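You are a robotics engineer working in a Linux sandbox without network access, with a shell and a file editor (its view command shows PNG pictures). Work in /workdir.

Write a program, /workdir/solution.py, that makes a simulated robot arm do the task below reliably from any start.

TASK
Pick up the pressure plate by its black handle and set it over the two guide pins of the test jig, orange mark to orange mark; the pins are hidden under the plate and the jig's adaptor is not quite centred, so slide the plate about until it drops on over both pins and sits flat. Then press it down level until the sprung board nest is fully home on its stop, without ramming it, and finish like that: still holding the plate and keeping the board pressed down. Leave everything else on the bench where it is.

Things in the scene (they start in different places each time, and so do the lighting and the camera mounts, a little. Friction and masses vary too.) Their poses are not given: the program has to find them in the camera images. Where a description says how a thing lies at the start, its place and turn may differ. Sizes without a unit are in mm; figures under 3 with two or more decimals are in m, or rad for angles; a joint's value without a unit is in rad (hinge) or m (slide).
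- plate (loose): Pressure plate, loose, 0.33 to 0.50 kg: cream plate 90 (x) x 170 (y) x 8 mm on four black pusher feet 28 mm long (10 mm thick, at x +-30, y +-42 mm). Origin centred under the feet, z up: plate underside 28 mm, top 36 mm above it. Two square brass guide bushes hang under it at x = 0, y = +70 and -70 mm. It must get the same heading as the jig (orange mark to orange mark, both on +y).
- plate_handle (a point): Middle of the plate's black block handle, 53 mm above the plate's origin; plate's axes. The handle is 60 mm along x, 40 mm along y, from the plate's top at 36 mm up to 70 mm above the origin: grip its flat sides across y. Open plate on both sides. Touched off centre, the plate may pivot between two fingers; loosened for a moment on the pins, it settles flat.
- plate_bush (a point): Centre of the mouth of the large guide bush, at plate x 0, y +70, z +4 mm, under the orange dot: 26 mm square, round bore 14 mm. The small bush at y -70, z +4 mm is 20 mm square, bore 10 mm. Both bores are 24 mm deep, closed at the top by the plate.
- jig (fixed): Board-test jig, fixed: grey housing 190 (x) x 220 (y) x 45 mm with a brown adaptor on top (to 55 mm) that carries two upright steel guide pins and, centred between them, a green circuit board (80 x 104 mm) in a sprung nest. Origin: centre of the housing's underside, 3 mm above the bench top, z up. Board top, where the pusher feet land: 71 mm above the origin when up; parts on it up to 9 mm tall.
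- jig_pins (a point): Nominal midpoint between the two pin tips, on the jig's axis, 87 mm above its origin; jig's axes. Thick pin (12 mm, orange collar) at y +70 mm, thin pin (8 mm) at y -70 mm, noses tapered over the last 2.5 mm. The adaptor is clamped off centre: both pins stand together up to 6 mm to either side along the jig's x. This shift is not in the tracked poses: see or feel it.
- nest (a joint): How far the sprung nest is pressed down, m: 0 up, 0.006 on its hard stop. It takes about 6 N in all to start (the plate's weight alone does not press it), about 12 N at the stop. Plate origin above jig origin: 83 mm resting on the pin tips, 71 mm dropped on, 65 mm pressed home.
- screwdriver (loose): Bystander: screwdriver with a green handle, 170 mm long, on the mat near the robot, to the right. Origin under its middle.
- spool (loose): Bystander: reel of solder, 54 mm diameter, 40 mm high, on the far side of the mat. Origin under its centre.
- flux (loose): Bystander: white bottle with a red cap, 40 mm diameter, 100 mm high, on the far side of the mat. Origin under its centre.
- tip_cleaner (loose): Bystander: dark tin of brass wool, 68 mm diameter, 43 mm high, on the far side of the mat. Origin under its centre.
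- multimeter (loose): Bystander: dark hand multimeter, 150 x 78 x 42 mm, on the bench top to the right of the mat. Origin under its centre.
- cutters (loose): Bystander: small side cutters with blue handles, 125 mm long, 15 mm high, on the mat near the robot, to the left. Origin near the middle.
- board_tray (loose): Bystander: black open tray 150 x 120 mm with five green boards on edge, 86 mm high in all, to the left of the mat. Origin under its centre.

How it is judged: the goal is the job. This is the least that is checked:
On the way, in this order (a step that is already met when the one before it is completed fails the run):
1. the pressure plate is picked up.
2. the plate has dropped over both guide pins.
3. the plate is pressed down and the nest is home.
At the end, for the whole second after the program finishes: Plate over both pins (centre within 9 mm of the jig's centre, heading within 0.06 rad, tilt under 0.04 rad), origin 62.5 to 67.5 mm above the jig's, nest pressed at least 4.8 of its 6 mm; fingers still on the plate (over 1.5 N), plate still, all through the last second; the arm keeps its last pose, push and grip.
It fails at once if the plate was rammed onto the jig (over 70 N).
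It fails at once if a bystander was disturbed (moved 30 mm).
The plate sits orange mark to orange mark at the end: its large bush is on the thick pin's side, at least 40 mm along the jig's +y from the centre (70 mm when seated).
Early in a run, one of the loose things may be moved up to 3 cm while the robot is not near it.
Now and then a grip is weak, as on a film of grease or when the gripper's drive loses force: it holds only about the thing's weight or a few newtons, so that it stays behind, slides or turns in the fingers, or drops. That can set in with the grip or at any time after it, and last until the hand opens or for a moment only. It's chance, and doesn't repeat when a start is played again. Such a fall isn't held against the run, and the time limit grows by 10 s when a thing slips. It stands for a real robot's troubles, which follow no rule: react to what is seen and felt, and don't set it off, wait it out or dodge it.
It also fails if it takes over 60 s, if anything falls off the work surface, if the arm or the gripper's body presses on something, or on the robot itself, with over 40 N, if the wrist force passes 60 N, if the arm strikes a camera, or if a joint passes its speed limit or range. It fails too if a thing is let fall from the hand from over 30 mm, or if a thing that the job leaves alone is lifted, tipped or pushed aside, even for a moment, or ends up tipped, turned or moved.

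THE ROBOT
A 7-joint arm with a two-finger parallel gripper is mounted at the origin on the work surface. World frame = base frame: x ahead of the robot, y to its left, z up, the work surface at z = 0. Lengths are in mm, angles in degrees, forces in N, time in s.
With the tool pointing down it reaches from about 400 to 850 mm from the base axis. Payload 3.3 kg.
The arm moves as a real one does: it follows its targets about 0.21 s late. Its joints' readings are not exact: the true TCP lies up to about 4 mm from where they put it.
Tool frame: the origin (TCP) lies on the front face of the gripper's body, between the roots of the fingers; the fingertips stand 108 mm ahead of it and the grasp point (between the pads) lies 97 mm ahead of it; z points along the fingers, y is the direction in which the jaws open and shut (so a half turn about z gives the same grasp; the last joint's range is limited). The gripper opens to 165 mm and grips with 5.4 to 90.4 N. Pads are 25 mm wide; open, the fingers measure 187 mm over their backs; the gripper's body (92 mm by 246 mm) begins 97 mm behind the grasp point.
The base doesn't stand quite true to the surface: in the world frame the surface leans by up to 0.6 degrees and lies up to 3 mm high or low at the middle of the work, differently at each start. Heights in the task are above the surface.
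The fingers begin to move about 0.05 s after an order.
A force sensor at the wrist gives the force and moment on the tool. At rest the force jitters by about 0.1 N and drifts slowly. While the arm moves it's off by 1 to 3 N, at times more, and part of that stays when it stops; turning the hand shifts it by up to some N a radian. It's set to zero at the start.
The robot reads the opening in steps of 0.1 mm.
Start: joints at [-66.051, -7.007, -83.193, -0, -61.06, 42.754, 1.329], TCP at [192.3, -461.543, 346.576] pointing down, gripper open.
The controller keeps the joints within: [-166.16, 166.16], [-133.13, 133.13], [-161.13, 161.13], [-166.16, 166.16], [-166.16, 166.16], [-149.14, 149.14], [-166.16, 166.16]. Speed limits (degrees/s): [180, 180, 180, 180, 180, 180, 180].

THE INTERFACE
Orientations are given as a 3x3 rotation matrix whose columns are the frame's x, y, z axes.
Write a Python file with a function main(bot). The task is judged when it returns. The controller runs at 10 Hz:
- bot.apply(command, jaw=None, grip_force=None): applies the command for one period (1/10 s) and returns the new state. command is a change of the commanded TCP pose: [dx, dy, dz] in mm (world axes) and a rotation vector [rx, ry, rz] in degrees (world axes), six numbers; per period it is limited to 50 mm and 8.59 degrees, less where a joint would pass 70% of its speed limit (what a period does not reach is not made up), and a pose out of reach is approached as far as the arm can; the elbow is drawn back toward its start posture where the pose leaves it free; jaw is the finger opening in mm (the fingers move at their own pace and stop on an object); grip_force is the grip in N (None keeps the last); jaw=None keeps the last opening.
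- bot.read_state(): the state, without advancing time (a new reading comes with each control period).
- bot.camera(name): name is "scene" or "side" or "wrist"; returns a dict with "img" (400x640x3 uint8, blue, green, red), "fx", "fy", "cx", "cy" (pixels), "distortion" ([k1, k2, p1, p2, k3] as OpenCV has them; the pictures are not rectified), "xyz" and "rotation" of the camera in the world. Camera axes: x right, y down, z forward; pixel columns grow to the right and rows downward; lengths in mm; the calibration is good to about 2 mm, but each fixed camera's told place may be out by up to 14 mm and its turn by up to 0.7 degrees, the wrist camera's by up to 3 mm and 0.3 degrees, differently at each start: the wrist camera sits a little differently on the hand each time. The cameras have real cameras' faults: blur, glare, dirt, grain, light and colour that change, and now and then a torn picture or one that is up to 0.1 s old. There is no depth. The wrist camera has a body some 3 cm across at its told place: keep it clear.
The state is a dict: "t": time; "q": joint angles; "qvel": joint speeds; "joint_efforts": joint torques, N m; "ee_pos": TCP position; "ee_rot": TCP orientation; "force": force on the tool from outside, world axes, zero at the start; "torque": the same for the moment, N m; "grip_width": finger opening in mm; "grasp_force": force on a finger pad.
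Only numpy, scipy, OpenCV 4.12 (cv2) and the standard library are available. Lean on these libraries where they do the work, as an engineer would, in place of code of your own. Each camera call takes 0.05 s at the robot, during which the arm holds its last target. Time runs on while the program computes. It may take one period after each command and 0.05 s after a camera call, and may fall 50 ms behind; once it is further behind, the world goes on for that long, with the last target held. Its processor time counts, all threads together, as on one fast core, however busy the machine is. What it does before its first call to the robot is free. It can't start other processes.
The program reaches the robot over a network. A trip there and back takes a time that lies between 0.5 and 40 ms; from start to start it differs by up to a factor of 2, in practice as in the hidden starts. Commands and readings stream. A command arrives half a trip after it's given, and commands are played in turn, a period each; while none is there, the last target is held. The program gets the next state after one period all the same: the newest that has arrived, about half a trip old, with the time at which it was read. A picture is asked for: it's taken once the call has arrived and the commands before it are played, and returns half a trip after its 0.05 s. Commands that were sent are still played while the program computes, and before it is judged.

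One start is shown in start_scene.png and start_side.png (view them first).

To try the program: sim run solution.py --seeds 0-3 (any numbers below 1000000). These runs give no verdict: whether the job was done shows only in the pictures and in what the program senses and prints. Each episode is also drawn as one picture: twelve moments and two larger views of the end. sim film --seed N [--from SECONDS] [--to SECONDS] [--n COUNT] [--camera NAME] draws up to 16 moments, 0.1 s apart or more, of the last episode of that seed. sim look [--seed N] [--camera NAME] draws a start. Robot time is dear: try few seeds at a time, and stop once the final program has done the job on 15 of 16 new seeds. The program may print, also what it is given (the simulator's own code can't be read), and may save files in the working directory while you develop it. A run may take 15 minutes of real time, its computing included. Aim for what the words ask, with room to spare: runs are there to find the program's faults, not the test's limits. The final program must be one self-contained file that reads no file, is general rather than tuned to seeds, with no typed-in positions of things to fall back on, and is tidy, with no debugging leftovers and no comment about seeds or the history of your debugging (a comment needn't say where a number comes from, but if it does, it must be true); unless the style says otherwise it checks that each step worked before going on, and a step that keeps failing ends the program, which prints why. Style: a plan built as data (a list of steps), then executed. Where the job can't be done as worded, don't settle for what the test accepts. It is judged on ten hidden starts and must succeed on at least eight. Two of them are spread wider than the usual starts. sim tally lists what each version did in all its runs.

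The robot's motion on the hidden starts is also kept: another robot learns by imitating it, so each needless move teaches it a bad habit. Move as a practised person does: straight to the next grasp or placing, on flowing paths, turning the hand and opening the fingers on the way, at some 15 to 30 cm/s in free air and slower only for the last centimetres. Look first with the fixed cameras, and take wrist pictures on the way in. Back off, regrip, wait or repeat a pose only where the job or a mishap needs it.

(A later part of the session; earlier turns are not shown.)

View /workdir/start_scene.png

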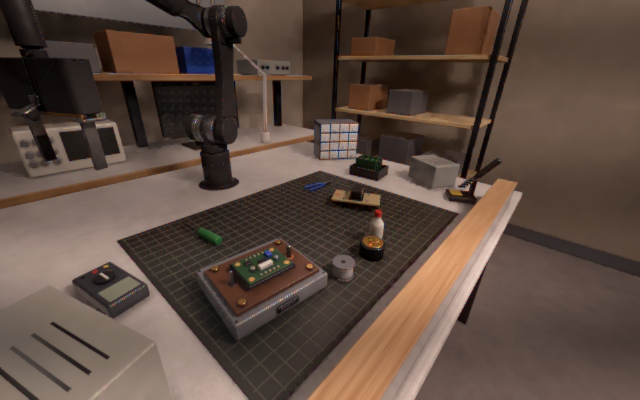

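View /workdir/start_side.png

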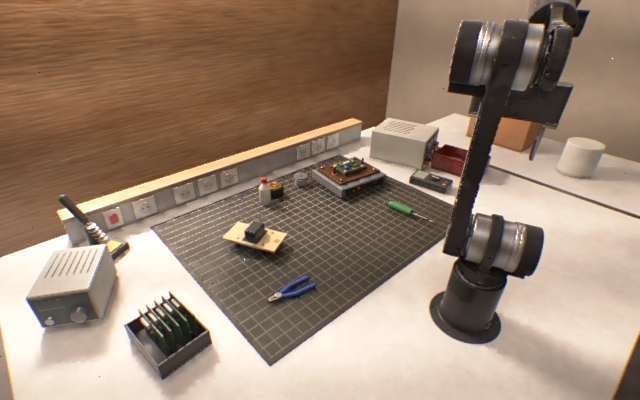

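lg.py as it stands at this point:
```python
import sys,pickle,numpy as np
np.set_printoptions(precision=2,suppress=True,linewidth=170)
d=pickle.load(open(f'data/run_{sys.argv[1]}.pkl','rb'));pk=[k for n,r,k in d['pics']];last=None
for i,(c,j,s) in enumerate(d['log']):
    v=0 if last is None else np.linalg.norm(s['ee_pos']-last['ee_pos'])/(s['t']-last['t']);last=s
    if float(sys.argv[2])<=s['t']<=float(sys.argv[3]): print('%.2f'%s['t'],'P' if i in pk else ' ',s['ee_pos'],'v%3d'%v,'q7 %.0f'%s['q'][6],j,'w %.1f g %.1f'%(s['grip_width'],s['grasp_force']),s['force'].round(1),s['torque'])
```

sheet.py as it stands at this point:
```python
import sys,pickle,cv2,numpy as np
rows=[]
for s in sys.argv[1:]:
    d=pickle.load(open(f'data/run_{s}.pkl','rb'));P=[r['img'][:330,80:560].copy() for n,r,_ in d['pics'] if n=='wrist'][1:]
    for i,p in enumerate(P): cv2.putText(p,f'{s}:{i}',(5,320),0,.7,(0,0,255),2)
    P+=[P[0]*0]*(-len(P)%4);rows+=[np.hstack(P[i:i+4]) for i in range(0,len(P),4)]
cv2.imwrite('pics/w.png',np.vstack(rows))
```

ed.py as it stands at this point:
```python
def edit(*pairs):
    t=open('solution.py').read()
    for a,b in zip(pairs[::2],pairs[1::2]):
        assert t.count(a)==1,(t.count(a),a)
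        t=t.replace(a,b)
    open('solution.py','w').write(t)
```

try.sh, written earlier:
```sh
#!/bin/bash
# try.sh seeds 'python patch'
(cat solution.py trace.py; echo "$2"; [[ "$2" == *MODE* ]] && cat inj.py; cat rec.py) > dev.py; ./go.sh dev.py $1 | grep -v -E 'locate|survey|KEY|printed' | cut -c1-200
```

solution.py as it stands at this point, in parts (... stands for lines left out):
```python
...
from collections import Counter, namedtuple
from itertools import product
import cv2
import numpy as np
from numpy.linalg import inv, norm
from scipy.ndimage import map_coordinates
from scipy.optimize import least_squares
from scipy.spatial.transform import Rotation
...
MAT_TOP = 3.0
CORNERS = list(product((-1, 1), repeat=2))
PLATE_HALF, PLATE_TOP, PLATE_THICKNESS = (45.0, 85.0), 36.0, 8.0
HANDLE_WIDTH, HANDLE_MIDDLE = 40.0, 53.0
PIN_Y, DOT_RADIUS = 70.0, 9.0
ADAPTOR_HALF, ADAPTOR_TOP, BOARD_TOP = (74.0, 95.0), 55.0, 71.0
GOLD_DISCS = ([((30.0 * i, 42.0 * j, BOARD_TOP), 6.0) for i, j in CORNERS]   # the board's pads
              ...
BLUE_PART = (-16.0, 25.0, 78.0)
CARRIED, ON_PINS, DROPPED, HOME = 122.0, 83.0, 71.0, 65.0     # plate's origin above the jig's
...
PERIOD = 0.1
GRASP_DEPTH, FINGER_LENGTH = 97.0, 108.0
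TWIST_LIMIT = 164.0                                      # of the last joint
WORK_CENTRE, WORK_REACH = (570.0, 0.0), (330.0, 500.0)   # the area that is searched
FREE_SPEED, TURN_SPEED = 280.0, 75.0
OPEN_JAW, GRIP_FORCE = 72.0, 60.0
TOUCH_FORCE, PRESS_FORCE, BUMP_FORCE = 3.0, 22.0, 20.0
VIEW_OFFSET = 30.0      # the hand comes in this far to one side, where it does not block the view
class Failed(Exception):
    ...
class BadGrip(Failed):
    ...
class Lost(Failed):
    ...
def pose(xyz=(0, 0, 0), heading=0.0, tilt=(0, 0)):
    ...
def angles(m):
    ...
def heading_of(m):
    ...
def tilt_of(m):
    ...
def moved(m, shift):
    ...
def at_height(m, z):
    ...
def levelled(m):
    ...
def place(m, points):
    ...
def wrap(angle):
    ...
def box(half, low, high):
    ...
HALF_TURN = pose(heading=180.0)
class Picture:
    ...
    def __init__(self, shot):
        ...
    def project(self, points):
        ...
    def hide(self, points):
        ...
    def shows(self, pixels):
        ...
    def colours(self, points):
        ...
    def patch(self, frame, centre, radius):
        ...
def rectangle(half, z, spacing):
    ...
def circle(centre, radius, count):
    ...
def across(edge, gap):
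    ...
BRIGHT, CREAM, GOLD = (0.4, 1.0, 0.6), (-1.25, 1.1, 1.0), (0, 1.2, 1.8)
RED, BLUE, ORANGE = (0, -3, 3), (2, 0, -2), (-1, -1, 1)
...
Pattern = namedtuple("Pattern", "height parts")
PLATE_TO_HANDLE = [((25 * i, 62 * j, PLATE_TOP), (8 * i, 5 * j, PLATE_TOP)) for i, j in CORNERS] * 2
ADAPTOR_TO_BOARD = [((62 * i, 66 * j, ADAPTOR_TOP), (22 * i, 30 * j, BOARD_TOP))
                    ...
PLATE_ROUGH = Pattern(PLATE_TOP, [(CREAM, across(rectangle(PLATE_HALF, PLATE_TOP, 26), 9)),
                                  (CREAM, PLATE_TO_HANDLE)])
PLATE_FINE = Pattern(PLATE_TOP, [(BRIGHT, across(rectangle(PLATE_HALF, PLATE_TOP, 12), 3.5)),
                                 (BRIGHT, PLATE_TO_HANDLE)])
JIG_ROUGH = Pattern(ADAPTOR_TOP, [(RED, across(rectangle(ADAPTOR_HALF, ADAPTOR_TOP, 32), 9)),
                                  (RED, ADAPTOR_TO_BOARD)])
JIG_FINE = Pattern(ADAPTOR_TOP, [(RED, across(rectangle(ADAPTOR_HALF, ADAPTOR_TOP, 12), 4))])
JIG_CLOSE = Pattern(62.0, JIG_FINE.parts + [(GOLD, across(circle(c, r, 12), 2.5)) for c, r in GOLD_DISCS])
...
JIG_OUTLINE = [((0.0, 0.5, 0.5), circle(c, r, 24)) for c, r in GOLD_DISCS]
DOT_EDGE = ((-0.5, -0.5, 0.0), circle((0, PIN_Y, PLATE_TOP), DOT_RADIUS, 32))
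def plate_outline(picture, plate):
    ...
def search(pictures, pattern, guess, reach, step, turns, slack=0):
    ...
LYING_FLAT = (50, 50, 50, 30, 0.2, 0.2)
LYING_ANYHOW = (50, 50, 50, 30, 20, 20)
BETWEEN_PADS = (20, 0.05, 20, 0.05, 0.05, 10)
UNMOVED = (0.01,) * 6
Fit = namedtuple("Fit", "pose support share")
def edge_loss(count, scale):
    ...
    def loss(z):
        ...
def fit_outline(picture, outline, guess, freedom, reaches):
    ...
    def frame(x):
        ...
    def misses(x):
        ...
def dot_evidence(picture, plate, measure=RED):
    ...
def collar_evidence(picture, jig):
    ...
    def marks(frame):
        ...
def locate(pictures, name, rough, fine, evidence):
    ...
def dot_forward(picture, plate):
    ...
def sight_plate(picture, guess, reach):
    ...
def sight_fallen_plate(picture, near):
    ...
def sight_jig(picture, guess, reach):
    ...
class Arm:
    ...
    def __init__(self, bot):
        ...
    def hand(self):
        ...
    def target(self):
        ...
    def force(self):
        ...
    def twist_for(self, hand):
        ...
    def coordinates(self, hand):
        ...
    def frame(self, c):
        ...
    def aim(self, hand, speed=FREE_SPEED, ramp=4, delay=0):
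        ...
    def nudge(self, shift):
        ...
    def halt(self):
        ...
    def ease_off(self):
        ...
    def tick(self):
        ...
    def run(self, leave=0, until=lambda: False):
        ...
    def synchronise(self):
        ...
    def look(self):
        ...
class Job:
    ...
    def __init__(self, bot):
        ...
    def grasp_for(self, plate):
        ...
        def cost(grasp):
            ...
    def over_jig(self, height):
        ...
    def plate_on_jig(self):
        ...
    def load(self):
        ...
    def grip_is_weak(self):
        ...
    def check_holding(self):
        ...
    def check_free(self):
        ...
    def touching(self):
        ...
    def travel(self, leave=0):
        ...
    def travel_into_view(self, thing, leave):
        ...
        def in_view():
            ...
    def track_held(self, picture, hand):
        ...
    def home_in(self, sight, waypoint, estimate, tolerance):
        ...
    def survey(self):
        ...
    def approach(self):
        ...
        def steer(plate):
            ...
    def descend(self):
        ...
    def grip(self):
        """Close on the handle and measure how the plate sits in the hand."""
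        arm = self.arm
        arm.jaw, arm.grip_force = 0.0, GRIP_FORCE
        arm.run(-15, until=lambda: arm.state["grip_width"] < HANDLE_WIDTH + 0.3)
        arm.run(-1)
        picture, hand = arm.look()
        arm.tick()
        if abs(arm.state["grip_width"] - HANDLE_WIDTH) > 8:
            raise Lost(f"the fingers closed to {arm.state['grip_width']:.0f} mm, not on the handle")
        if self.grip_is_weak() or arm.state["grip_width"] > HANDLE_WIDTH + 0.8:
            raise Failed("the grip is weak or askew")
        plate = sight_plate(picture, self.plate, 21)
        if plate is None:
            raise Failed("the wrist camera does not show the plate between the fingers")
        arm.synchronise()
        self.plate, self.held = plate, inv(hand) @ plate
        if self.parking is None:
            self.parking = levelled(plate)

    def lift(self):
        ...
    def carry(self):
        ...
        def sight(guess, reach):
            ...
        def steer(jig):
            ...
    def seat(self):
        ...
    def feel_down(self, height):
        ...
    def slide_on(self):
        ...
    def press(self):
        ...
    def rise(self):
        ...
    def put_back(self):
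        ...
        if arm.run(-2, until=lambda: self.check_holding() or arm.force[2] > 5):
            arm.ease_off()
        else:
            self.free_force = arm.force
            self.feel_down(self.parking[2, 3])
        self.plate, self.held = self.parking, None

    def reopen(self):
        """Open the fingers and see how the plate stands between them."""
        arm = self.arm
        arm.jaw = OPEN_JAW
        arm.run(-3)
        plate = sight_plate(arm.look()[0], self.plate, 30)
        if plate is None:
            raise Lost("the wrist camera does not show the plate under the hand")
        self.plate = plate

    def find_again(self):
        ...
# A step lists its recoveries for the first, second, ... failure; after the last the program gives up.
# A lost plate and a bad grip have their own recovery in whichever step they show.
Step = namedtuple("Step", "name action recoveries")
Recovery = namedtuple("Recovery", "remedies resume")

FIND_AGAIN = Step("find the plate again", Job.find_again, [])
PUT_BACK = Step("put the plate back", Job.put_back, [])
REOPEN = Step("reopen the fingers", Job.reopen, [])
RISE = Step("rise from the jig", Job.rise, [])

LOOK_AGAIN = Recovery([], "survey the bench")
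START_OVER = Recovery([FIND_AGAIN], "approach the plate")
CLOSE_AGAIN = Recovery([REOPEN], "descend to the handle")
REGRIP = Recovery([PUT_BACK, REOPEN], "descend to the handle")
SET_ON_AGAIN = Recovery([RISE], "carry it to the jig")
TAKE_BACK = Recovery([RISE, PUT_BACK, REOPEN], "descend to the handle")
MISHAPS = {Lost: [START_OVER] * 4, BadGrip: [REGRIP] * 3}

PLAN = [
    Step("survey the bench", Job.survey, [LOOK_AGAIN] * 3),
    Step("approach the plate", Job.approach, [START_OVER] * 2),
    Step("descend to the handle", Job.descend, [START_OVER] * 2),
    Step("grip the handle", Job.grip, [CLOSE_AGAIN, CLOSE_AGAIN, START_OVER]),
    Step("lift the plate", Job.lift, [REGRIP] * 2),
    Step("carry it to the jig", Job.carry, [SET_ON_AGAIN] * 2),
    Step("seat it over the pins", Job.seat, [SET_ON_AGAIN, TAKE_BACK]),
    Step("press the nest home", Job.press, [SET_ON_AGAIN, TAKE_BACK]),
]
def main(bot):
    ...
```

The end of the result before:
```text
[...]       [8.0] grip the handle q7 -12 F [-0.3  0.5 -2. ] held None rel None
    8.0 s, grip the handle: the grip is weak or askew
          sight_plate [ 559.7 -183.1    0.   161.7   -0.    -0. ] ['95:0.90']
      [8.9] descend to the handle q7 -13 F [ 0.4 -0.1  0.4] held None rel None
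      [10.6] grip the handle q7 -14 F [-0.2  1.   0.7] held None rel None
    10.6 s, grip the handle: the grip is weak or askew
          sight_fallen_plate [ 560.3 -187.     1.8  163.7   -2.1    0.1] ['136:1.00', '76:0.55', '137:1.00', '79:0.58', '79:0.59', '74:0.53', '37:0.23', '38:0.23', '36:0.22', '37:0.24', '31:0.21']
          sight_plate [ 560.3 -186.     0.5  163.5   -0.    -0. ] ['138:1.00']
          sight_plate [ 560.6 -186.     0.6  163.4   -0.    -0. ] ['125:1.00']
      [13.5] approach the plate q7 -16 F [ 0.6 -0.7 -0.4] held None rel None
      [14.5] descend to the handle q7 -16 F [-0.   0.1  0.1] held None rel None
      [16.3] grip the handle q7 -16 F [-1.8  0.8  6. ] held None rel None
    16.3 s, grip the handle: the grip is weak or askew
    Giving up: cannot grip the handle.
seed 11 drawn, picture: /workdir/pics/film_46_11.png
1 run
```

```bash
cd /workdir; python3 lg.py 11 3.4 5.4; python3 lg.py 12 9.9 14.6; python3 sheet.py 12
```

View /workdir/pics/w.png

View /workdir/pics/film_45_12.png

```text
3.44   [ 560.07 -176.72  161.17] v 71 q7 -10 72.0 w 72.0 g 0.0 [ 1.1 -0.2  0.1] [0.   0.02 0.  ]
3.54   [ 559.97 -177.07  156.43] v 47 q7 -10 72.0 w 72.0 g 0.0 [ 0.1 -0.6  0.4] [ 0.01  0.02 -0.  ]
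3.64   [ 559.95 -177.59  154.08] v 24 q7 -10 0.0 w 71.0 g 0.0 [0.2 0.4 0.1] [-0.    0.02  0.01]
3.74   [ 559.77 -177.88  153.17] v  9 q7 -10 0.0 w 51.6 g 0.8 [1.1 4.8 1.2] [ 0.7  -0.16  0.  ]
3.84   [ 559.42 -177.75  153.1 ] v  3 q7 -10 0.0 w 44.7 g 51.9 [ 0.6 -0.1  1.7] [0.03 0.03 0.07]
3.94   [ 559.43 -177.74  153.08] v  0 q7 -10 0.0 w 44.7 g 51.9 [-0.7  0.3  3.8] [0.11 0.3  0.07]
4.04   [ 559.43 -177.75  153.07] v  0 q7 -10 0.0 w 44.7 g 51.9 [-1.7  0.7  5.5] [0.21 0.54 0.09]
4.14   [ 559.44 -177.74  153.06] v  0 q7 -10 0.0 w 44.7 g 51.9 [-2.1  0.7  6.1] [0.25 0.64 0.07]
4.24   [ 559.44 -177.73  153.06] v  0 q7 -10 0.0 w 44.7 g 51.9 [-2.2  0.5  6.2] [0.17 0.65 0.07]
4.34   [ 559.5  -177.74  153.06] v  0 q7 -10 0.0 w 44.7 g 52.1 [-2.   0.4  6.1] [0.18 0.62 0.03]
4.44   [ 559.5  -177.74  153.06] v  0 q7 -10 0.0 w 44.7 g 52.1 [-2.1  0.4  6. ] [0.2  0.63 0.02]
4.54   [ 559.51 -177.74  153.06] v  0 q7 -10 0.0 w 44.7 g 52.1 [-2.   0.4  6. ] [0.19 0.64 0.02]
4.64   [ 559.5  -177.74  153.06] v  0 q7 -10 0.0 w 44.7 g 52.1 [-2.1  0.4  6.1] [0.19 0.63 0.03]
4.74   [ 559.51 -177.74  153.07] v  0 q7 -10 0.0 w 44.7 g 52.1 [-2.1  0.5  6.1] [0.19 0.63 0.03]
4.84   [ 559.51 -177.75  153.06] v  0 q7 -10 0.0 w 44.7 g 52.1 [-2.1  0.4  6.1] [0.2  0.64 0.03]
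4.94   [ 559.5  -177.74  153.06] v  0 q7 -10 0.0 w 44.7 g 52.1 [-2.1  0.4  6.1] [0.2  0.66 0.03]
5.04   [ 559.5  -177.74  153.06] v  0 q7 -10 0.0 w 44.7 g 52.1 [-2.1  0.4  6.2] [0.19 0.64 0.02]
5.14   [ 559.51 -177.74  153.06] v  0 q7 -10 0.0 w 44.7 g 52.1 [-2.2  0.4  6.1] [0.2  0.64 0.02]
5.33 P [ 559.51 -177.74  153.06] v  0 q7 -10 0.0 w 44.7 g 52.1 [-2.2  0.4  6.1] [0.19 0.66 0.03]
9.93   [ 586.78 -217.72  256.32] v 16 q7 -8 0.0 w 39.8 g 60.0 [-0.5  0.  -3.1] [-0.01  0.01 -0.01]
10.03   [ 586.93 -217.85  254.49] v 18 q7 -8 0.0 w 39.8 g 60.0 [-0.1 -0.2 -3.2] [0.   0.01 0.  ]
10.13   [ 587.09 -217.95  252.57] v 19 q7 -8 0.0 w 39.8 g 60.0 [-0.1  0.1 -3.8] [-0.    0.01 -0.  ]
10.23   [ 587.22 -218.05  250.97] v 16 q7 -8 0.0 w 39.8 g 60.0 [ 0.1 -0.  -3.9] [-0.01  0.01 -0.01]
10.33   [ 587.34 -218.14  249.55] v 14 q7 -9 0.0 w 39.8 g 60.0 [ 0.4  0.  -3.7] [-0.01  0.    0.  ]
10.43   [ 587.27 -218.15  248.2 ] v 13 q7 -9 0.0 w 39.8 g 60.0 [-0.2  0.2 -3.4] [ 0.    0.02 -0.01]
10.53   [ 587.21 -218.16  246.85] v 13 q7 -9 0.0 w 39.8 g 60.0 [-0.5  0.1 -3.2] [-0.    0.02 -0.  ]
10.63   [ 587.18 -218.16  245.51] v 13 q7 -9 0.0 w 39.8 g 60.0 [-0.4 -0.1 -3.4] [-0.    0.01 -0.01]
10.73   [ 587.16 -218.15  244.17] v 13 q7 -9 0.0 w 39.8 g 60.0 [-0.5 -0.3 -3.2] [ 0.    0.01 -0.  ]
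10.83   [ 587.32 -218.19  242.93] v 12 q7 -9 0.0 w 39.8 g 60.0 [ 0.6  0.1 -2.5] [ 0.04 -0.13 -0.02]
10.93   [ 587.79 -218.33  242.01] v 10 q7 -9 0.0 w 39.8 g 60.0 [ 0.5 -0.1 -2. ] [ 0.04 -0.28 -0.02]
11.03   [ 587.71 -218.15  240.49] v 15 q7 -9 0.0 w 39.8 g 60.0 [ 0.8 -0.1 -3.1] [-0.04 -0.28 -0.04]
11.13   [ 587.47 -218.06  238.91] v 15 q7 -9 0.0 w 39.8 g 60.0 [ 1.  -0.2 -3. ] [-0.04 -0.29 -0.04]
11.23   [ 587.4  -218.05  237.53] v 13 q7 -9 0.0 w 39.8 g 60.0 [ 0.9 -0.4 -3. ] [-0.03 -0.29 -0.04]
11.33   [ 587.3 -218.1  236.2] v 13 q7 -9 0.0 w 39.8 g 60.0 [ 0.6 -0.  -3.2] [-0.05 -0.31 -0.04]
11.43   [ 587.23 -218.13  235.08] v 11 q7 -9 0.0 w 39.8 g 60.0 [ 0.9 -0.3 -2.7] [-0.05 -0.31 -0.03]
11.53   [ 587.22 -218.15  234.28] v  8 q7 -9 0.0 w 39.8 g 60.0 [ 1.2 -0.2 -2.7] [-0.06 -0.31 -0.04]
11.63   [ 587.21 -218.16  233.6 ] v  6 q7 -9 0.0 w 39.8 g 60.0 [ 1.  -0.1 -2.8] [-0.07 -0.32 -0.04]
11.73   [ 587.23 -218.15  233.22] v  3 q7 -9 0.0 w 39.8 g 60.0 [ 0.6  0.2 -0.4] [-0.09 -0.17 -0.06]
11.83   [ 587.43 -218.15  233.  ] v  2 q7 -9 0.0 w 39.8 g 60.0 [ 0.7 -0.1  0.7] [-0.05 -0.19 -0.04]
11.93   [ 587.7  -218.18  232.66] v  4 q7 -9 0.0 w 39.8 g 60.0 [1.2 0.1 1.3] [-0.07 -0.27 -0.03]
12.03   [ 587.72 -218.18  232.62] v  0 q7 -9 0.0 w 39.8 g 60.0 [1.  0.  2.6] [-0.06 -0.23 -0.03]
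12.13   [ 587.71 -218.18  232.61] v  0 q7 -9 0.0 w 39.8 g 60.0 [ 1.1 -0.   2.4] [-0.05 -0.25 -0.03]
12.23   [ 587.72 -218.19  232.59] v  0 q7 -9 0.0 w 39.8 g 60.0 [ 0.9 -0.   2.9] [-0.04 -0.23 -0.04]
12.33   [ 587.72 -218.19  232.37] v  2 q7 -9 0.0 w 39.8 g 60.0 [ 1.6 -0.2  3.2] [-0.1  -0.39 -0.03]
12.43   [ 587.71 -218.18  231.91] v  4 q7 -9 0.0 w 39.8 g 60.0 [ 1.7 -0.3  3.5] [-0.12 -0.48 -0.05]
12.53   [ 587.72 -218.18  231.28] v  6 q7 -9 0.0 w 39.8 g 60.0 [ 2.2 -0.2  4.2] [-0.12 -0.54 -0.05]
12.63   [ 587.72 -218.18  230.57] v  7 q7 -9 0.0 w 39.8 g 60.0 [ 2.2 -0.3  4.8] [-0.13 -0.58 -0.07]
12.73   [ 587.72 -218.18  229.82] v  7 q7 -9 0.0 w 39.8 g 60.0 [ 2.  -0.2  5.5] [-0.14 -0.63 -0.06]
12.83   [ 587.72 -218.17  229.11] v  7 q7 -9 0.0 w 39.8 g 60.0 [ 2.  -0.3  6.2] [-0.15 -0.58 -0.04]
12.93   [ 587.68 -218.16  228.45] v  6 q7 -9 0.0 w 39.8 g 60.0 [ 1.8 -0.1  6.6] [-0.12 -0.5  -0.06]
13.03   [ 587.47 -218.13  227.74] v  7 q7 -9 0.0 w 39.8 g 60.0 [ 1.6 -0.2  7.1] [-0.09 -0.36 -0.04]
13.13   [ 587.11 -218.06  226.99] v  8 q7 -9 0.0 w 39.8 g 60.0 [0.6 0.2 7.1] [-0.07 -0.24 -0.05]
13.23   [ 586.96 -218.05  226.44] v  5 q7 -9 0.0 w 39.8 g 60.0 [ 0.8 -0.1  7.5] [-0.05 -0.25 -0.05]
13.33   [ 586.96 -218.05  226.09] v  3 q7 -9 0.0 w 39.8 g 60.0 [0.7 0.3 7.7] [-0.06 -0.23 -0.04]
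13.43   [ 586.95 -218.05  225.75] v  3 q7 -9 0.0 w 39.8 g 60.0 [0.7 0.2 8.1] [-0.05 -0.21 -0.05]
13.53   [ 586.95 -218.04  225.54] v  2 q7 -9 0.0 w 39.8 g 60.0 [ 0.2  0.1 10. ] [-0.01 -0.15 -0.04]
13.63   [ 586.96 -218.05  225.53] v  0 q7 -9 0.0 w 39.8 g 60.0 [-0.3  0.4 11.6] [ 0.05 -0.01 -0.05]
13.73   [ 586.96 -218.05  225.51] v  0 q7 -9 0.0 w 39.8 g 60.0 [-0.4  0.5 12.8] [ 0.06 -0.01 -0.05]
13.83   [ 586.96 -218.05  225.5 ] v  0 q7 -9 0.0 w 39.8 g 60.0 [-0.3  0.5 13.9] [ 0.07 -0.   -0.05]
13.93   [ 586.96 -218.05  225.49] v  0 q7 -9 0.0 w 39.8 g 60.0 [-0.3  0.6 14.7] [ 0.09  0.01 -0.05]
14.03   [ 586.97 -218.04  225.48] v  0 q7 -9 0.0 w 39.8 g 60.0 [-0.4  0.5 15.2] [ 0.1  -0.01 -0.05]
14.13   [ 586.97 -218.04  225.48] v  0 q7 -9 0.0 w 39.8 g 60.0 [-0.3  0.4 15.8] [ 0.1  -0.01 -0.06]
14.23   [ 586.98 -218.04  225.48] v  0 q7 -9 0.0 w 39.8 g 60.0 [-0.3  0.5 16.1] [ 0.1  -0.   -0.06]
14.42 P [ 586.97 -218.04  225.47] v  0 q7 -9 0.0 w 39.8 g 60.0 [-0.4  0.5 16.1] [ 0.09 -0.01 -0.06]
```

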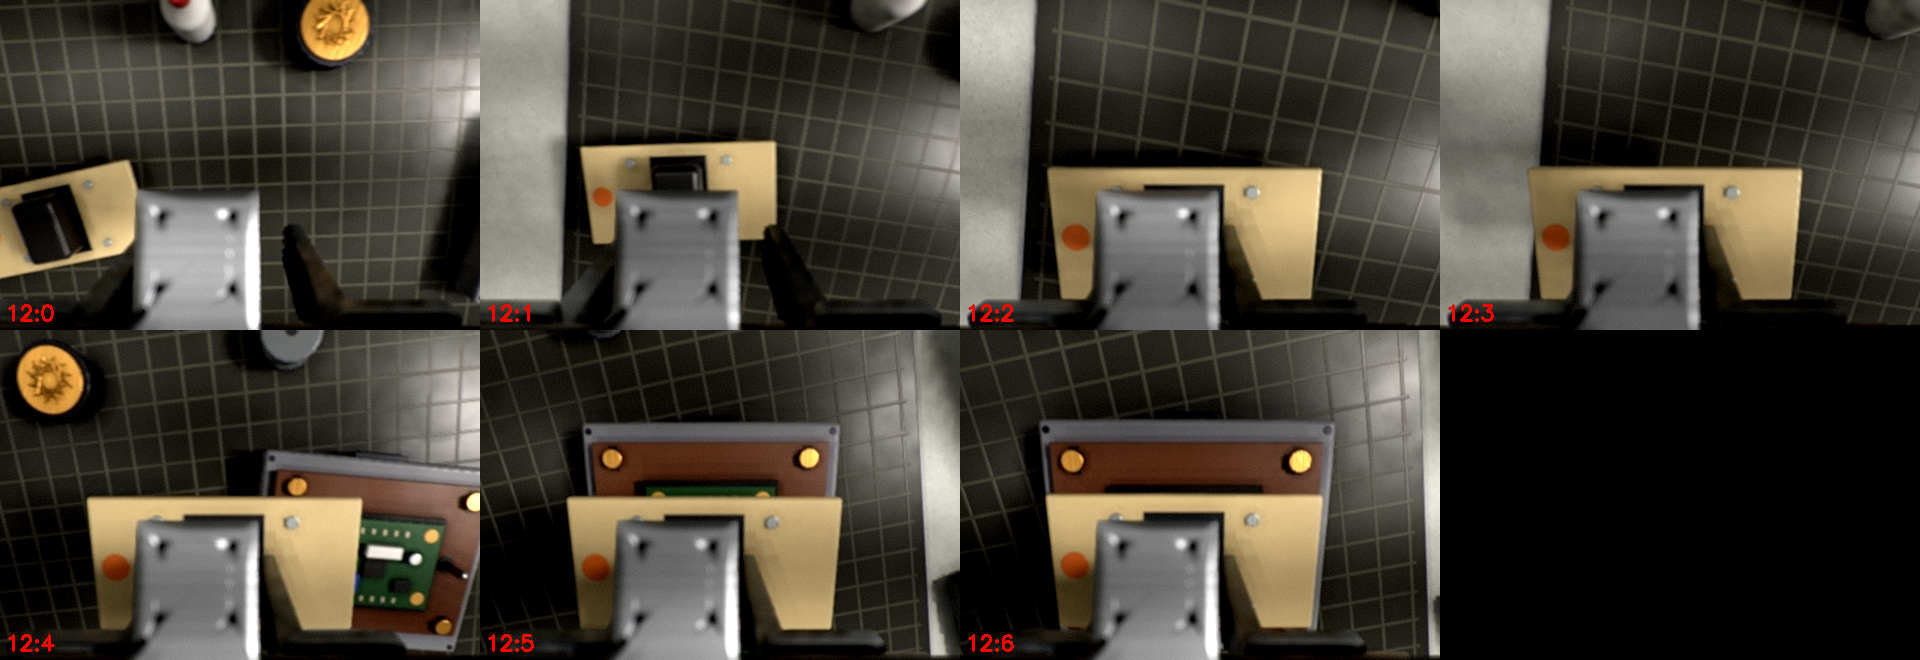

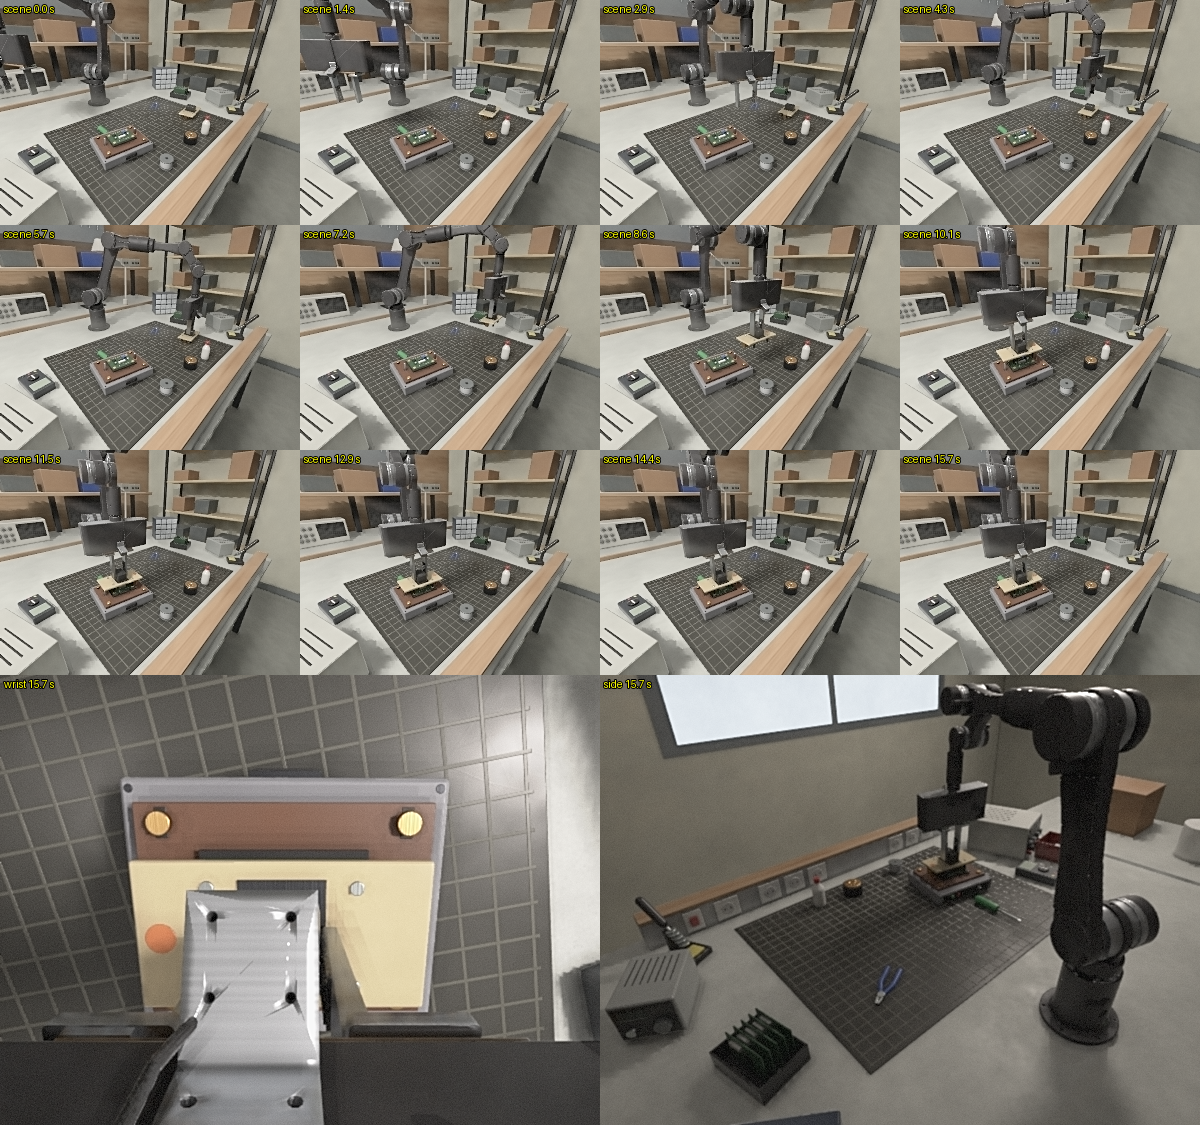

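```bash
cd /workdir; python3 - <<'E'
from ed import edit
edit('''        arm.run(-15, until=lambda: arm.state["grip_width"] < HANDLE_WIDTH + 0.3)
''','''        arm.run(-6, until=lambda: arm.state["grip_width"] < HANDLE_WIDTH + 0.3)
''',
'''    def reopen(self):''','''    def turn_within_reach(self):
        """If the last joint's range keeps the pads from lying square on the handle, turn the plate."""
        arm = self.arm
        twist = arm.twist_for(self.grasp_for(self.plate))
        if abs(twist) > TWIST_LIMIT:
            turn = pose(heading=twist - np.sign(twist) * (TWIST_LIMIT - 5))
            arm.aim(arm.target @ turn, ramp=3)
            self.travel(-1)
            self.plate = self.plate @ turn

    def reopen(self):''',
'''REOPEN = Step(''','''TURN = Step("turn the plate within reach", Job.turn_within_reach, [])
REOPEN = Step(''',"CLOSE_AGAIN = Recovery([REOPEN]","CLOSE_AGAIN = Recovery([TURN, REOPEN]")
E
./try.sh 7 "TWIST_LIMIT=134"
./try.sh 13 "MODE='drop';WHEN=lambda st,k:k>=6"
./try.sh 14 "MODE='drop';WHEN=lambda st,k:k>=17"
./try.sh 16 "MODE='weak';WHEN=lambda st,k:k>=20"
```

```text
seed 7: ran (18.4 s, 0.05 s of it while the program computed)
  peaks (forces smoothed over 0.04 s; joint_speed as a share of its limit): {'wrist_N': 16.33, 'joint_speed': 0.47}
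          sight_plate [ 580.6  300.3    8.  -121.1    0.     0. ] ['139:0.99']
          sight_plate [ 580.3  299.6    7.8 -121.1    0.    -0. ] ['138:1.00']
      [5.0] approach the plate q7 134 F [-0.1  0.2  0.7] held None rel None
      [6.0] descend to the handle q7 134 F [-0.2 -0.5 -0.3] held None rel None
      [6.9] grip the handle q7 134 F [-0.1 -0.   5.8] held None rel None
    6.9 s, grip the handle: the grip is weak or askew
          sight_plate [ 581.5  300.7    7.4 -102.3    0.    -0. ] ['106:1.00']
      [8.5] descend to the handle q7 129 F [-0.3  0.   0.2] held None rel None
          sight_plate [ 580.5  301.     7.6 -102.2    0.    -0. ] ['124:1.00']
      [9.1] grip the handle q7 131 F [-0.  -0.3 -3.3] held [   3.5   -0.2 -150.6 -179.7   -0.1   -0.5] rel [-33.3 434.1   4.6 -92.3   0.1  -0. ]
      [10.0] lift the plate q7 131 F [ 0.8 -0.1 -4.1] held [   3.5   -0.2 -150.6 -179.7   -0.1   -0.5] rel [-31.9 435.8  91.7 -92.2   0.3  -0.2]
          sight_jig [ 540.4 -143.     4.6   -8.8    0.     0. ] ['116:0.94', '119:0.96', '118:0.95', '114:0.92', '110:0.85']
          sight_jig [ 539.6 -141.8    5.3   -9.     0.     0. ] ['116:0.94', '116:0.94', '48:1.00']
      [12.4] carry it to the jig q7 -4 F [-0.2 -0.1 -4.7] held [   3.5   -0.2 -150.6 -179.7   -0.1   -0.5] rel [  1.9  -0.6 105.    0.2   0.   -0.2]
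      [15.0] seat it over the pins q7 -4 F [-1.8 -0.1  1.8] held [   3.5   -0.2 -150.6 -179.7   -0.1   -0.5] rel [ 0.1  0.1 69.8  0.1  0.   0. ]
      [17.1] press the nest home q7 -4 F [-5.4  0.6 15.3] held [   3.5   -0.2 -150.6 -179.7   -0.1   -0.5] rel [ 0.1  0.1 63.8  0.1  0.   0. ]
    Done: the plate is over both pins and pressed home with 20 N.
seed 7 drawn, picture: /workdir/pics/film_47_7.png
1 run
seed 13: ran (19.37 s, 0.37 s of it while the program computed)
  peaks (forces smoothed over 0.04 s; joint_speed as a share of its limit): {'wrist_N': 15.56, 'joint_speed': 0.31}
          sight_plate [ 508.9 -205.4    3.8  167.6   -0.1    0. ] ['170:1.00']
          sight_plate [ 509.7 -206.3    5.2  167.3   -0.     0. ] ['132:0.99']
      [2.6] approach the plate q7 -7 F [ 0.1  0.6 -0.4] held None rel None
      [3.5] descend to the handle q7 -8 F [ 0.2  0.3 -0.2] held None rel None
          sight_plate [ 509.1 -208.6    4.3  167.5   -0.     0.1] ['124:0.90']
      [4.0] grip the handle q7 -8 F [-0.7  0.2  4.6] held [   1.8    2.  -153.2    0.1   -0.1   -0.4] rel [ -15.5 -470.5    1.3  167.4   -0.     0.1]
    INJECT at [ 510.44 -206.59  157.53]
      [4.9] lift the plate q7 -8 F [-0.  -0.5  0.7] held None rel None
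    4.9 s, lift the plate: the plate has left the fingers
          sight_fallen_plate [ 506.9 -208.     7.4  167.4   -1.5    0.7] ['7:0.05', '52:0.36', '141:1.00', '141:1.00', '131:1.00', '141:1.00', '141:1.00', '141:1.00', '86:0.68', '131:1.00', '78:0.56',
          sight_plate [ 506.8 -207.5    6.3  167.3   -0.     0. ] ['143:1.00']
          sight_plate [ 506.9 -207.5    5.1  167.3   -0.     0. ] ['124:0.98']
      [7.4] approach the plate q7 -9 F [ 0.1 -0.5 -0.1] held None rel None
      [8.4] descend to the handle q7 -8 F [ 0.4  0.4 -0.5] held None rel None
          sight_plate [ 506.3 -209.4    4.1  167.4   -0.     0. ] ['121:0.88']
      [9.0] grip the handle q7 -8 F [-0.5  0.1  4.1] held [   0.2    2.1 -150.5    0.     0.    -0. ] rel [ -18.3 -471.3    1.1  167.3   -0.     0. ]
      [9.9] lift the plate q7 -8 F [ 1.1 -0.3 -2.8] held [   0.2    2.1 -150.5    0.     0.    -0. ] rel [ -17.8 -472.    87.9  167.2   -0.    -0. ]
          sight_jig [535.8 262.7   7.6  -0.1   0.    0. ] ['101:0.73', '109:0.79', '121:0.88', '128:0.93', '129:0.90']
          sight_jig [534.8 262.4   7.   -0.6   0.    0. ] ['115:0.83', '115:0.83', '48:1.00']
      [13.2] carry it to the jig q7 -153 F [ 0.4  0.3 -4.3] held [   0.2    2.1 -150.5    0.     0.    -0. ] rel [ 0.8 -1.3 98.7  0.2 -0.1  0.1]
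      [15.8] seat it over the pins q7 -152 F [ 0.1 -0.4  2. ] held [   0.2    2.1 -150.5    0.     0.    -0. ] rel [ 0.5 -0.6 68.6 -0.1  0.  -0.1]
      [18.0] press the nest home q7 -152 F [-1.2 -1.2 15.5] held [   0.2    2.1 -150.5    0.     0.    -0. ] rel [ 0.6 -0.6 61.  -0.1  0.  -0.1]
    Done: the plate is over both pins and pressed home with 20 N.
seed 13 drawn, picture: /workdir/pics/film_48_13.png
1 run
seed 14: ran (45.27 s, 2.92 s of it while the program computed)
  peaks (forces smoothed over 0.04 s; joint_speed as a share of its limit): {'wrist_N': 32.77, 'joint_speed': 0.67}
          sight_plate [642.6 122.2   6.   65.5   0.   -0. ] ['128:0.98']
          sight_plate [643.9 122.    5.6  65.2  -0.   -0. ] ['116:0.94']
      [3.7] approach the plate q7 -54 F [-0.   0.6 -0.5] held None rel None
      [4.7] descend to the handle q7 -54 F [ 0.1  0.2 -0.6] held None rel None
          sight_plate [644.4 120.4   3.4  64.8   0.   -0. ] ['114:0.92']
      [5.3] grip the handle q7 -54 F [-1.1  0.1  3. ] held [   0.9    1.5 -154.6  179.7    0.    -0.1] rel [101.2 248.1   0.3  50.8   0.   -0. ]
      [6.2] lift the plate q7 -54 F [-0.1  0.3 -4.7] held [   0.9    1.5 -154.6  179.7    0.    -0.1] rel [102.8 248.1  88.   50.9   0.   -0.2]
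    INJECT at [640.21  57.6  280.63]
      [7.2] carry it to the jig q7 -36 F [ 1.2 -0.5 -0.8] held None rel None
    7.2 s, carry it to the jig: the plate has left the fingers
          sight_fallen_plate [ 652.6 -101.5   36.3 -167.7   13.6   -2.7] ['92:0.74', '95:0.77', '107:0.64', '101:0.60', '105:0.63', '102:0.60', '105:0.61', '106:0.63', '41:0.27', '100:0.60', '32:0.21'
          sight_plate [ 651.1 -101.9   32.4 -167.1   13.2   -0.3] ['107:0.64']
          sight_plate None ['64:0.50']
          sight_plate None ['61:0.48']
          sight_plate [ 644.9 -105.5   58.3 -166.7   -1.1   21.9] ['80:0.65']
          sight_plate None ['62:0.50']
          sight_plate [ 644.6 -106.    56.7 -165.8    0.7   23.5] ['80:0.63']
      [11.1] approach the plate q7 -31 F [0.3 0.3 0. ] held None rel None
    11.1 s, approach the plate: the wrist camera does not show the plate where it was expected
          sight_fallen_plate None ['61:0.51', '11:0.13', '19:0.22', '13:0.13', '19:0.22', '15:0.17', '31:0.16', '40:0.21', '23:0.15', '31:0.16', '36:0.19']
          sight_fallen_plate [ 650.6 -106.6   17.2 -167.5   -0.7    0.8] ['55:0.28', '95:0.73', '92:0.61', '99:0.60', '95:0.73', '94:0.48', '93:0.48', '104:0.54', '116:0.60', '103:0.53', '102:0.53']
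          sight_plate None ['90:0.46']
          sight_plate [ 661.9 -150.9   21.6   12.6   -0.     0. ] ['95:0.58']
          sight_plate [ 662.3 -147.3   32.    12.7    0.    -0. ] ['82:0.71']
          sight_plate [ 662.9 -148.5   31.4   12.7    0.    -0. ] ['78:0.88']
      [15.6] approach the plate q7 -24 F [ 0.3  0.  -0.9] held None rel None
      [16.6] descend to the handle q7 -24 F [0.6 0.5 6. ] held None rel None
      [17.2] grip the handle q7 -24 F [0.8 3.4 5.7] held None rel None
    17.2 s, grip the handle: the fingers closed to 0 mm, not on the handle
          sight_fallen_plate [ 661.5 -139.3  100.7 -166.9  -12.    -1.9] ['38:0.26', '72:0.48', '87:0.62', '13:0.12', '15:0.12', '86:0.66', '109:0.81', '88:0.64', '87:0.69', '110:0.81', '42:0.33']
          sight_plate [ 660.9 -138.1   96.9 -167.1   -9.1   -1.2] ['110:0.78']
          sight_plate [ 662.3 -138.3  102.2 -166.1  -25.2   -1.6] ['67:0.53']
      [20.0] approach the plate q7 -17 F [ 0.1  0.2 -0. ] held None rel None
      [21.1] descend to the handle q7 -6 F [ 0.2  0.5 -0.5] held None rel None
      [21.7] grip the handle q7 -5 F [ 0.1  0.2 -0.1] held None rel None
    21.7 s, grip the handle: the fingers closed to 0 mm, not on the handle
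          sight_fallen_plate [ 656.8 -121.9   70.7 -166.1  -20.9   -3.7] ['46:0.34', '94:0.72', '62:0.53', '88:0.62', '43:0.33', '95:0.73', '45:0.33', '87:0.67', '27:0.21', '40:0.30', '43:0.31']
          sight_plate [ 657.  -122.4   80.4 -165.5  -25.5   -4.4] ['91:0.74']
          sight_plate [ 660.2 -121.6   61.5 -165.5  -10.9   -5.8] ['83:0.64']
          sight_plate [ 673.8 -119.9   89.1 -148.9  -32.9  -26.6] ['61:0.51']
          sight_plate None ['57:0.50']
          sight_plate None ['25:0.21']
          sight_plate None ['24:0.21']
      [26.1] approach the plate q7 11 F [ 0.1  0.  -0.2] held None rel None
    26.1 s, approach the plate: the wrist camera does not show the plate where it was expected
          sight_fallen_plate [ 654.5 -111.5  109.8   15.3   30.     9.9] ['30:0.20', '33:0.20', '29:0.17', '32:0.20', '38:0.23', '33:0.19', '36:0.39', '27:0.24', '83:0.62', '37:0.39', '38:0.30']
          sight_plate [ 656.3 -117.7  104.5   15.1   27.4   10.2] ['77:0.60']
          sight_plate [ 650.3 -120.1  103.2   28.8   20.4   43.5] ['69:0.51']
          sight_plate None ['24:0.24']
          sight_plate None ['32:0.34']
          sight_plate None ['22:0.22']
          sight_plate None ['22:0.22']
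      [30.9] approach the plate q7 -26 F [ 0.3 -0.3 -0. ] held None rel None
    30.9 s, approach the plate: the wrist camera does not show the plate where it was expected
          sight_fallen_plate [ 707.6 -122.1   74.8   95.5  -21.4   40.8] ['56:0.29', '63:0.50', '70:0.36', '59:0.47', '63:0.49', '64:0.50', '36:0.19', '48:0.25', '30:0.16', '37:0.19', '44:0.23']
          sight_plate None ['27:0.25']
      [34.6] approach the plate q7 -102 F [-0.9 -0.   0.2] held None rel None
    34.6 s, approach the plate: the hand met something on its way
          sight_fallen_plate [602.2 -81.6  47.  102.1   1.9  -1.8] ['89:0.61', '101:0.69', '97:0.58', '90:0.64', '87:0.68', '96:0.70', '102:0.69', '86:0.64', '92:0.65', '51:0.43', '108:0.73']
          sight_plate [600.8 -82.7  45.8 102.5   0.    0. ] ['107:0.73']
          sight_plate [590.3 -78.4  46.2 102.2  -0.   -0. ] ['64:0.62']
          sight_plate None ['46:0.57']
          sight_plate None ['43:0.59']
          sight_plate None ['49:0.70']
          sight_plate [586.4 -77.   45.7 101.9  -0.   -0. ] ['51:0.74']
      [38.7] approach the plate q7 -108 F [0.4 0.1 0. ] held None rel None
    38.7 s, approach the plate: the wrist camera does not show the plate where it was expected
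          sight_fallen_plate None ['34:0.20', '32:0.17', '45:0.23', '49:0.25', '32:0.20', '44:0.23', '34:0.20', '29:0.15', '27:0.16', '29:0.15', '41:0.24']
          sight_fallen_plate [592.2 -80.9  53.5 102.    1.8  -6. ] ['95:0.57', '101:0.60', '95:0.57', '91:0.54', '112:0.67', '111:0.66', '103:0.62', '99:0.71', '99:0.59', '100:0.64', '110:0.66']
          sight_plate [592.3 -80.2  54.5 102.    2.9  -6.9] ['107:0.64']
          sight_plate [583.6 -70.5  65.7 102.5  13.1   1.3] ['63:0.58']
          sight_plate None ['40:0.40']
          sight_plate None ['47:0.67']
          sight_plate None ['47:0.64']
          sight_plate None ['47:0.64']
      [44.0] approach the plate q7 -119 F [ 0.2  0.1 -0.5] held None rel None
    44.0 s, approach the plate: the wrist camera does not show the plate where it was expected
    Giving up: cannot approach the plate.
seed 14 drawn, picture: /workdir/pics/film_49_14.png
1 run
seed 16: ran (18.9 s)
  peaks (forces smoothed over 0.04 s; joint_speed as a share of its limit): {'wrist_N': 15.42, 'joint_speed': 0.18}
          sight_plate [428.2 277.2   7.7  -0.8  -0.   -0. ] ['94:1.00']
          sight_plate [427.9 277.4   6.4  -1.   -0.    0. ] ['87:1.00']
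      [4.4] approach the plate q7 36 F [-0.9 -0.2 -0.3] held None rel None
      [5.4] descend to the handle q7 35 F [-0.  -0.2 -0.4] held None rel None
          sight_plate [428.1 276.8   6.   -1.   -0.    0. ] ['120:0.95']
      [6.0] grip the handle q7 35 F [-0.1  0.   4. ] held [   0.8    0.8 -153.2  179.9    0.1   -0.3] rel [-100.9  414.3    2.9    5.7   -0.     0. ]
      [6.8] lift the plate q7 35 F [ 0.2 -0.5 -4.2] held [   0.8    0.8 -153.2  179.9    0.1   -0.3] rel [-101.2  414.    89.3    5.7   -0.1    0.1]
          sight_jig [ 461.  -137.9    8.3   -5.3    0.     0. ] ['120:0.95', '121:0.96', '117:0.93', '114:0.90', '82:0.68']
          sight_jig [ 461.5 -137.6    9.1   -5.1    0.     0. ] ['123:0.98', '117:0.93', '48:1.00']
      [9.2] carry it to the jig q7 -10 F [-0.1  0.1 -5.1] held [   0.8    0.8 -153.2  179.9    0.1   -0.3] rel [-1.  -0.  97.9 -0.4 -0.   0. ]
      [11.5] seat it over the pins q7 -10 F [-1.5  1.1  1.7] held [   0.8    0.8 -153.2  179.9    0.1   -0.3] rel [-0.3 -0.4 69.4 -0.  -0.   0. ]
      [17.6] press the nest home q7 -10 F [-1.5  1.1 15.5] held [   3.9    0.8 -143.1  179.9    0.1   -0.6] rel [ 0.  -0.5 64.4  0.  -0.1 -0.1]
    Done: the plate is over both pins and pressed home with 20 N.
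seed 16 drawn, picture: /workdir/pics/film_50_16.png
1 run
```

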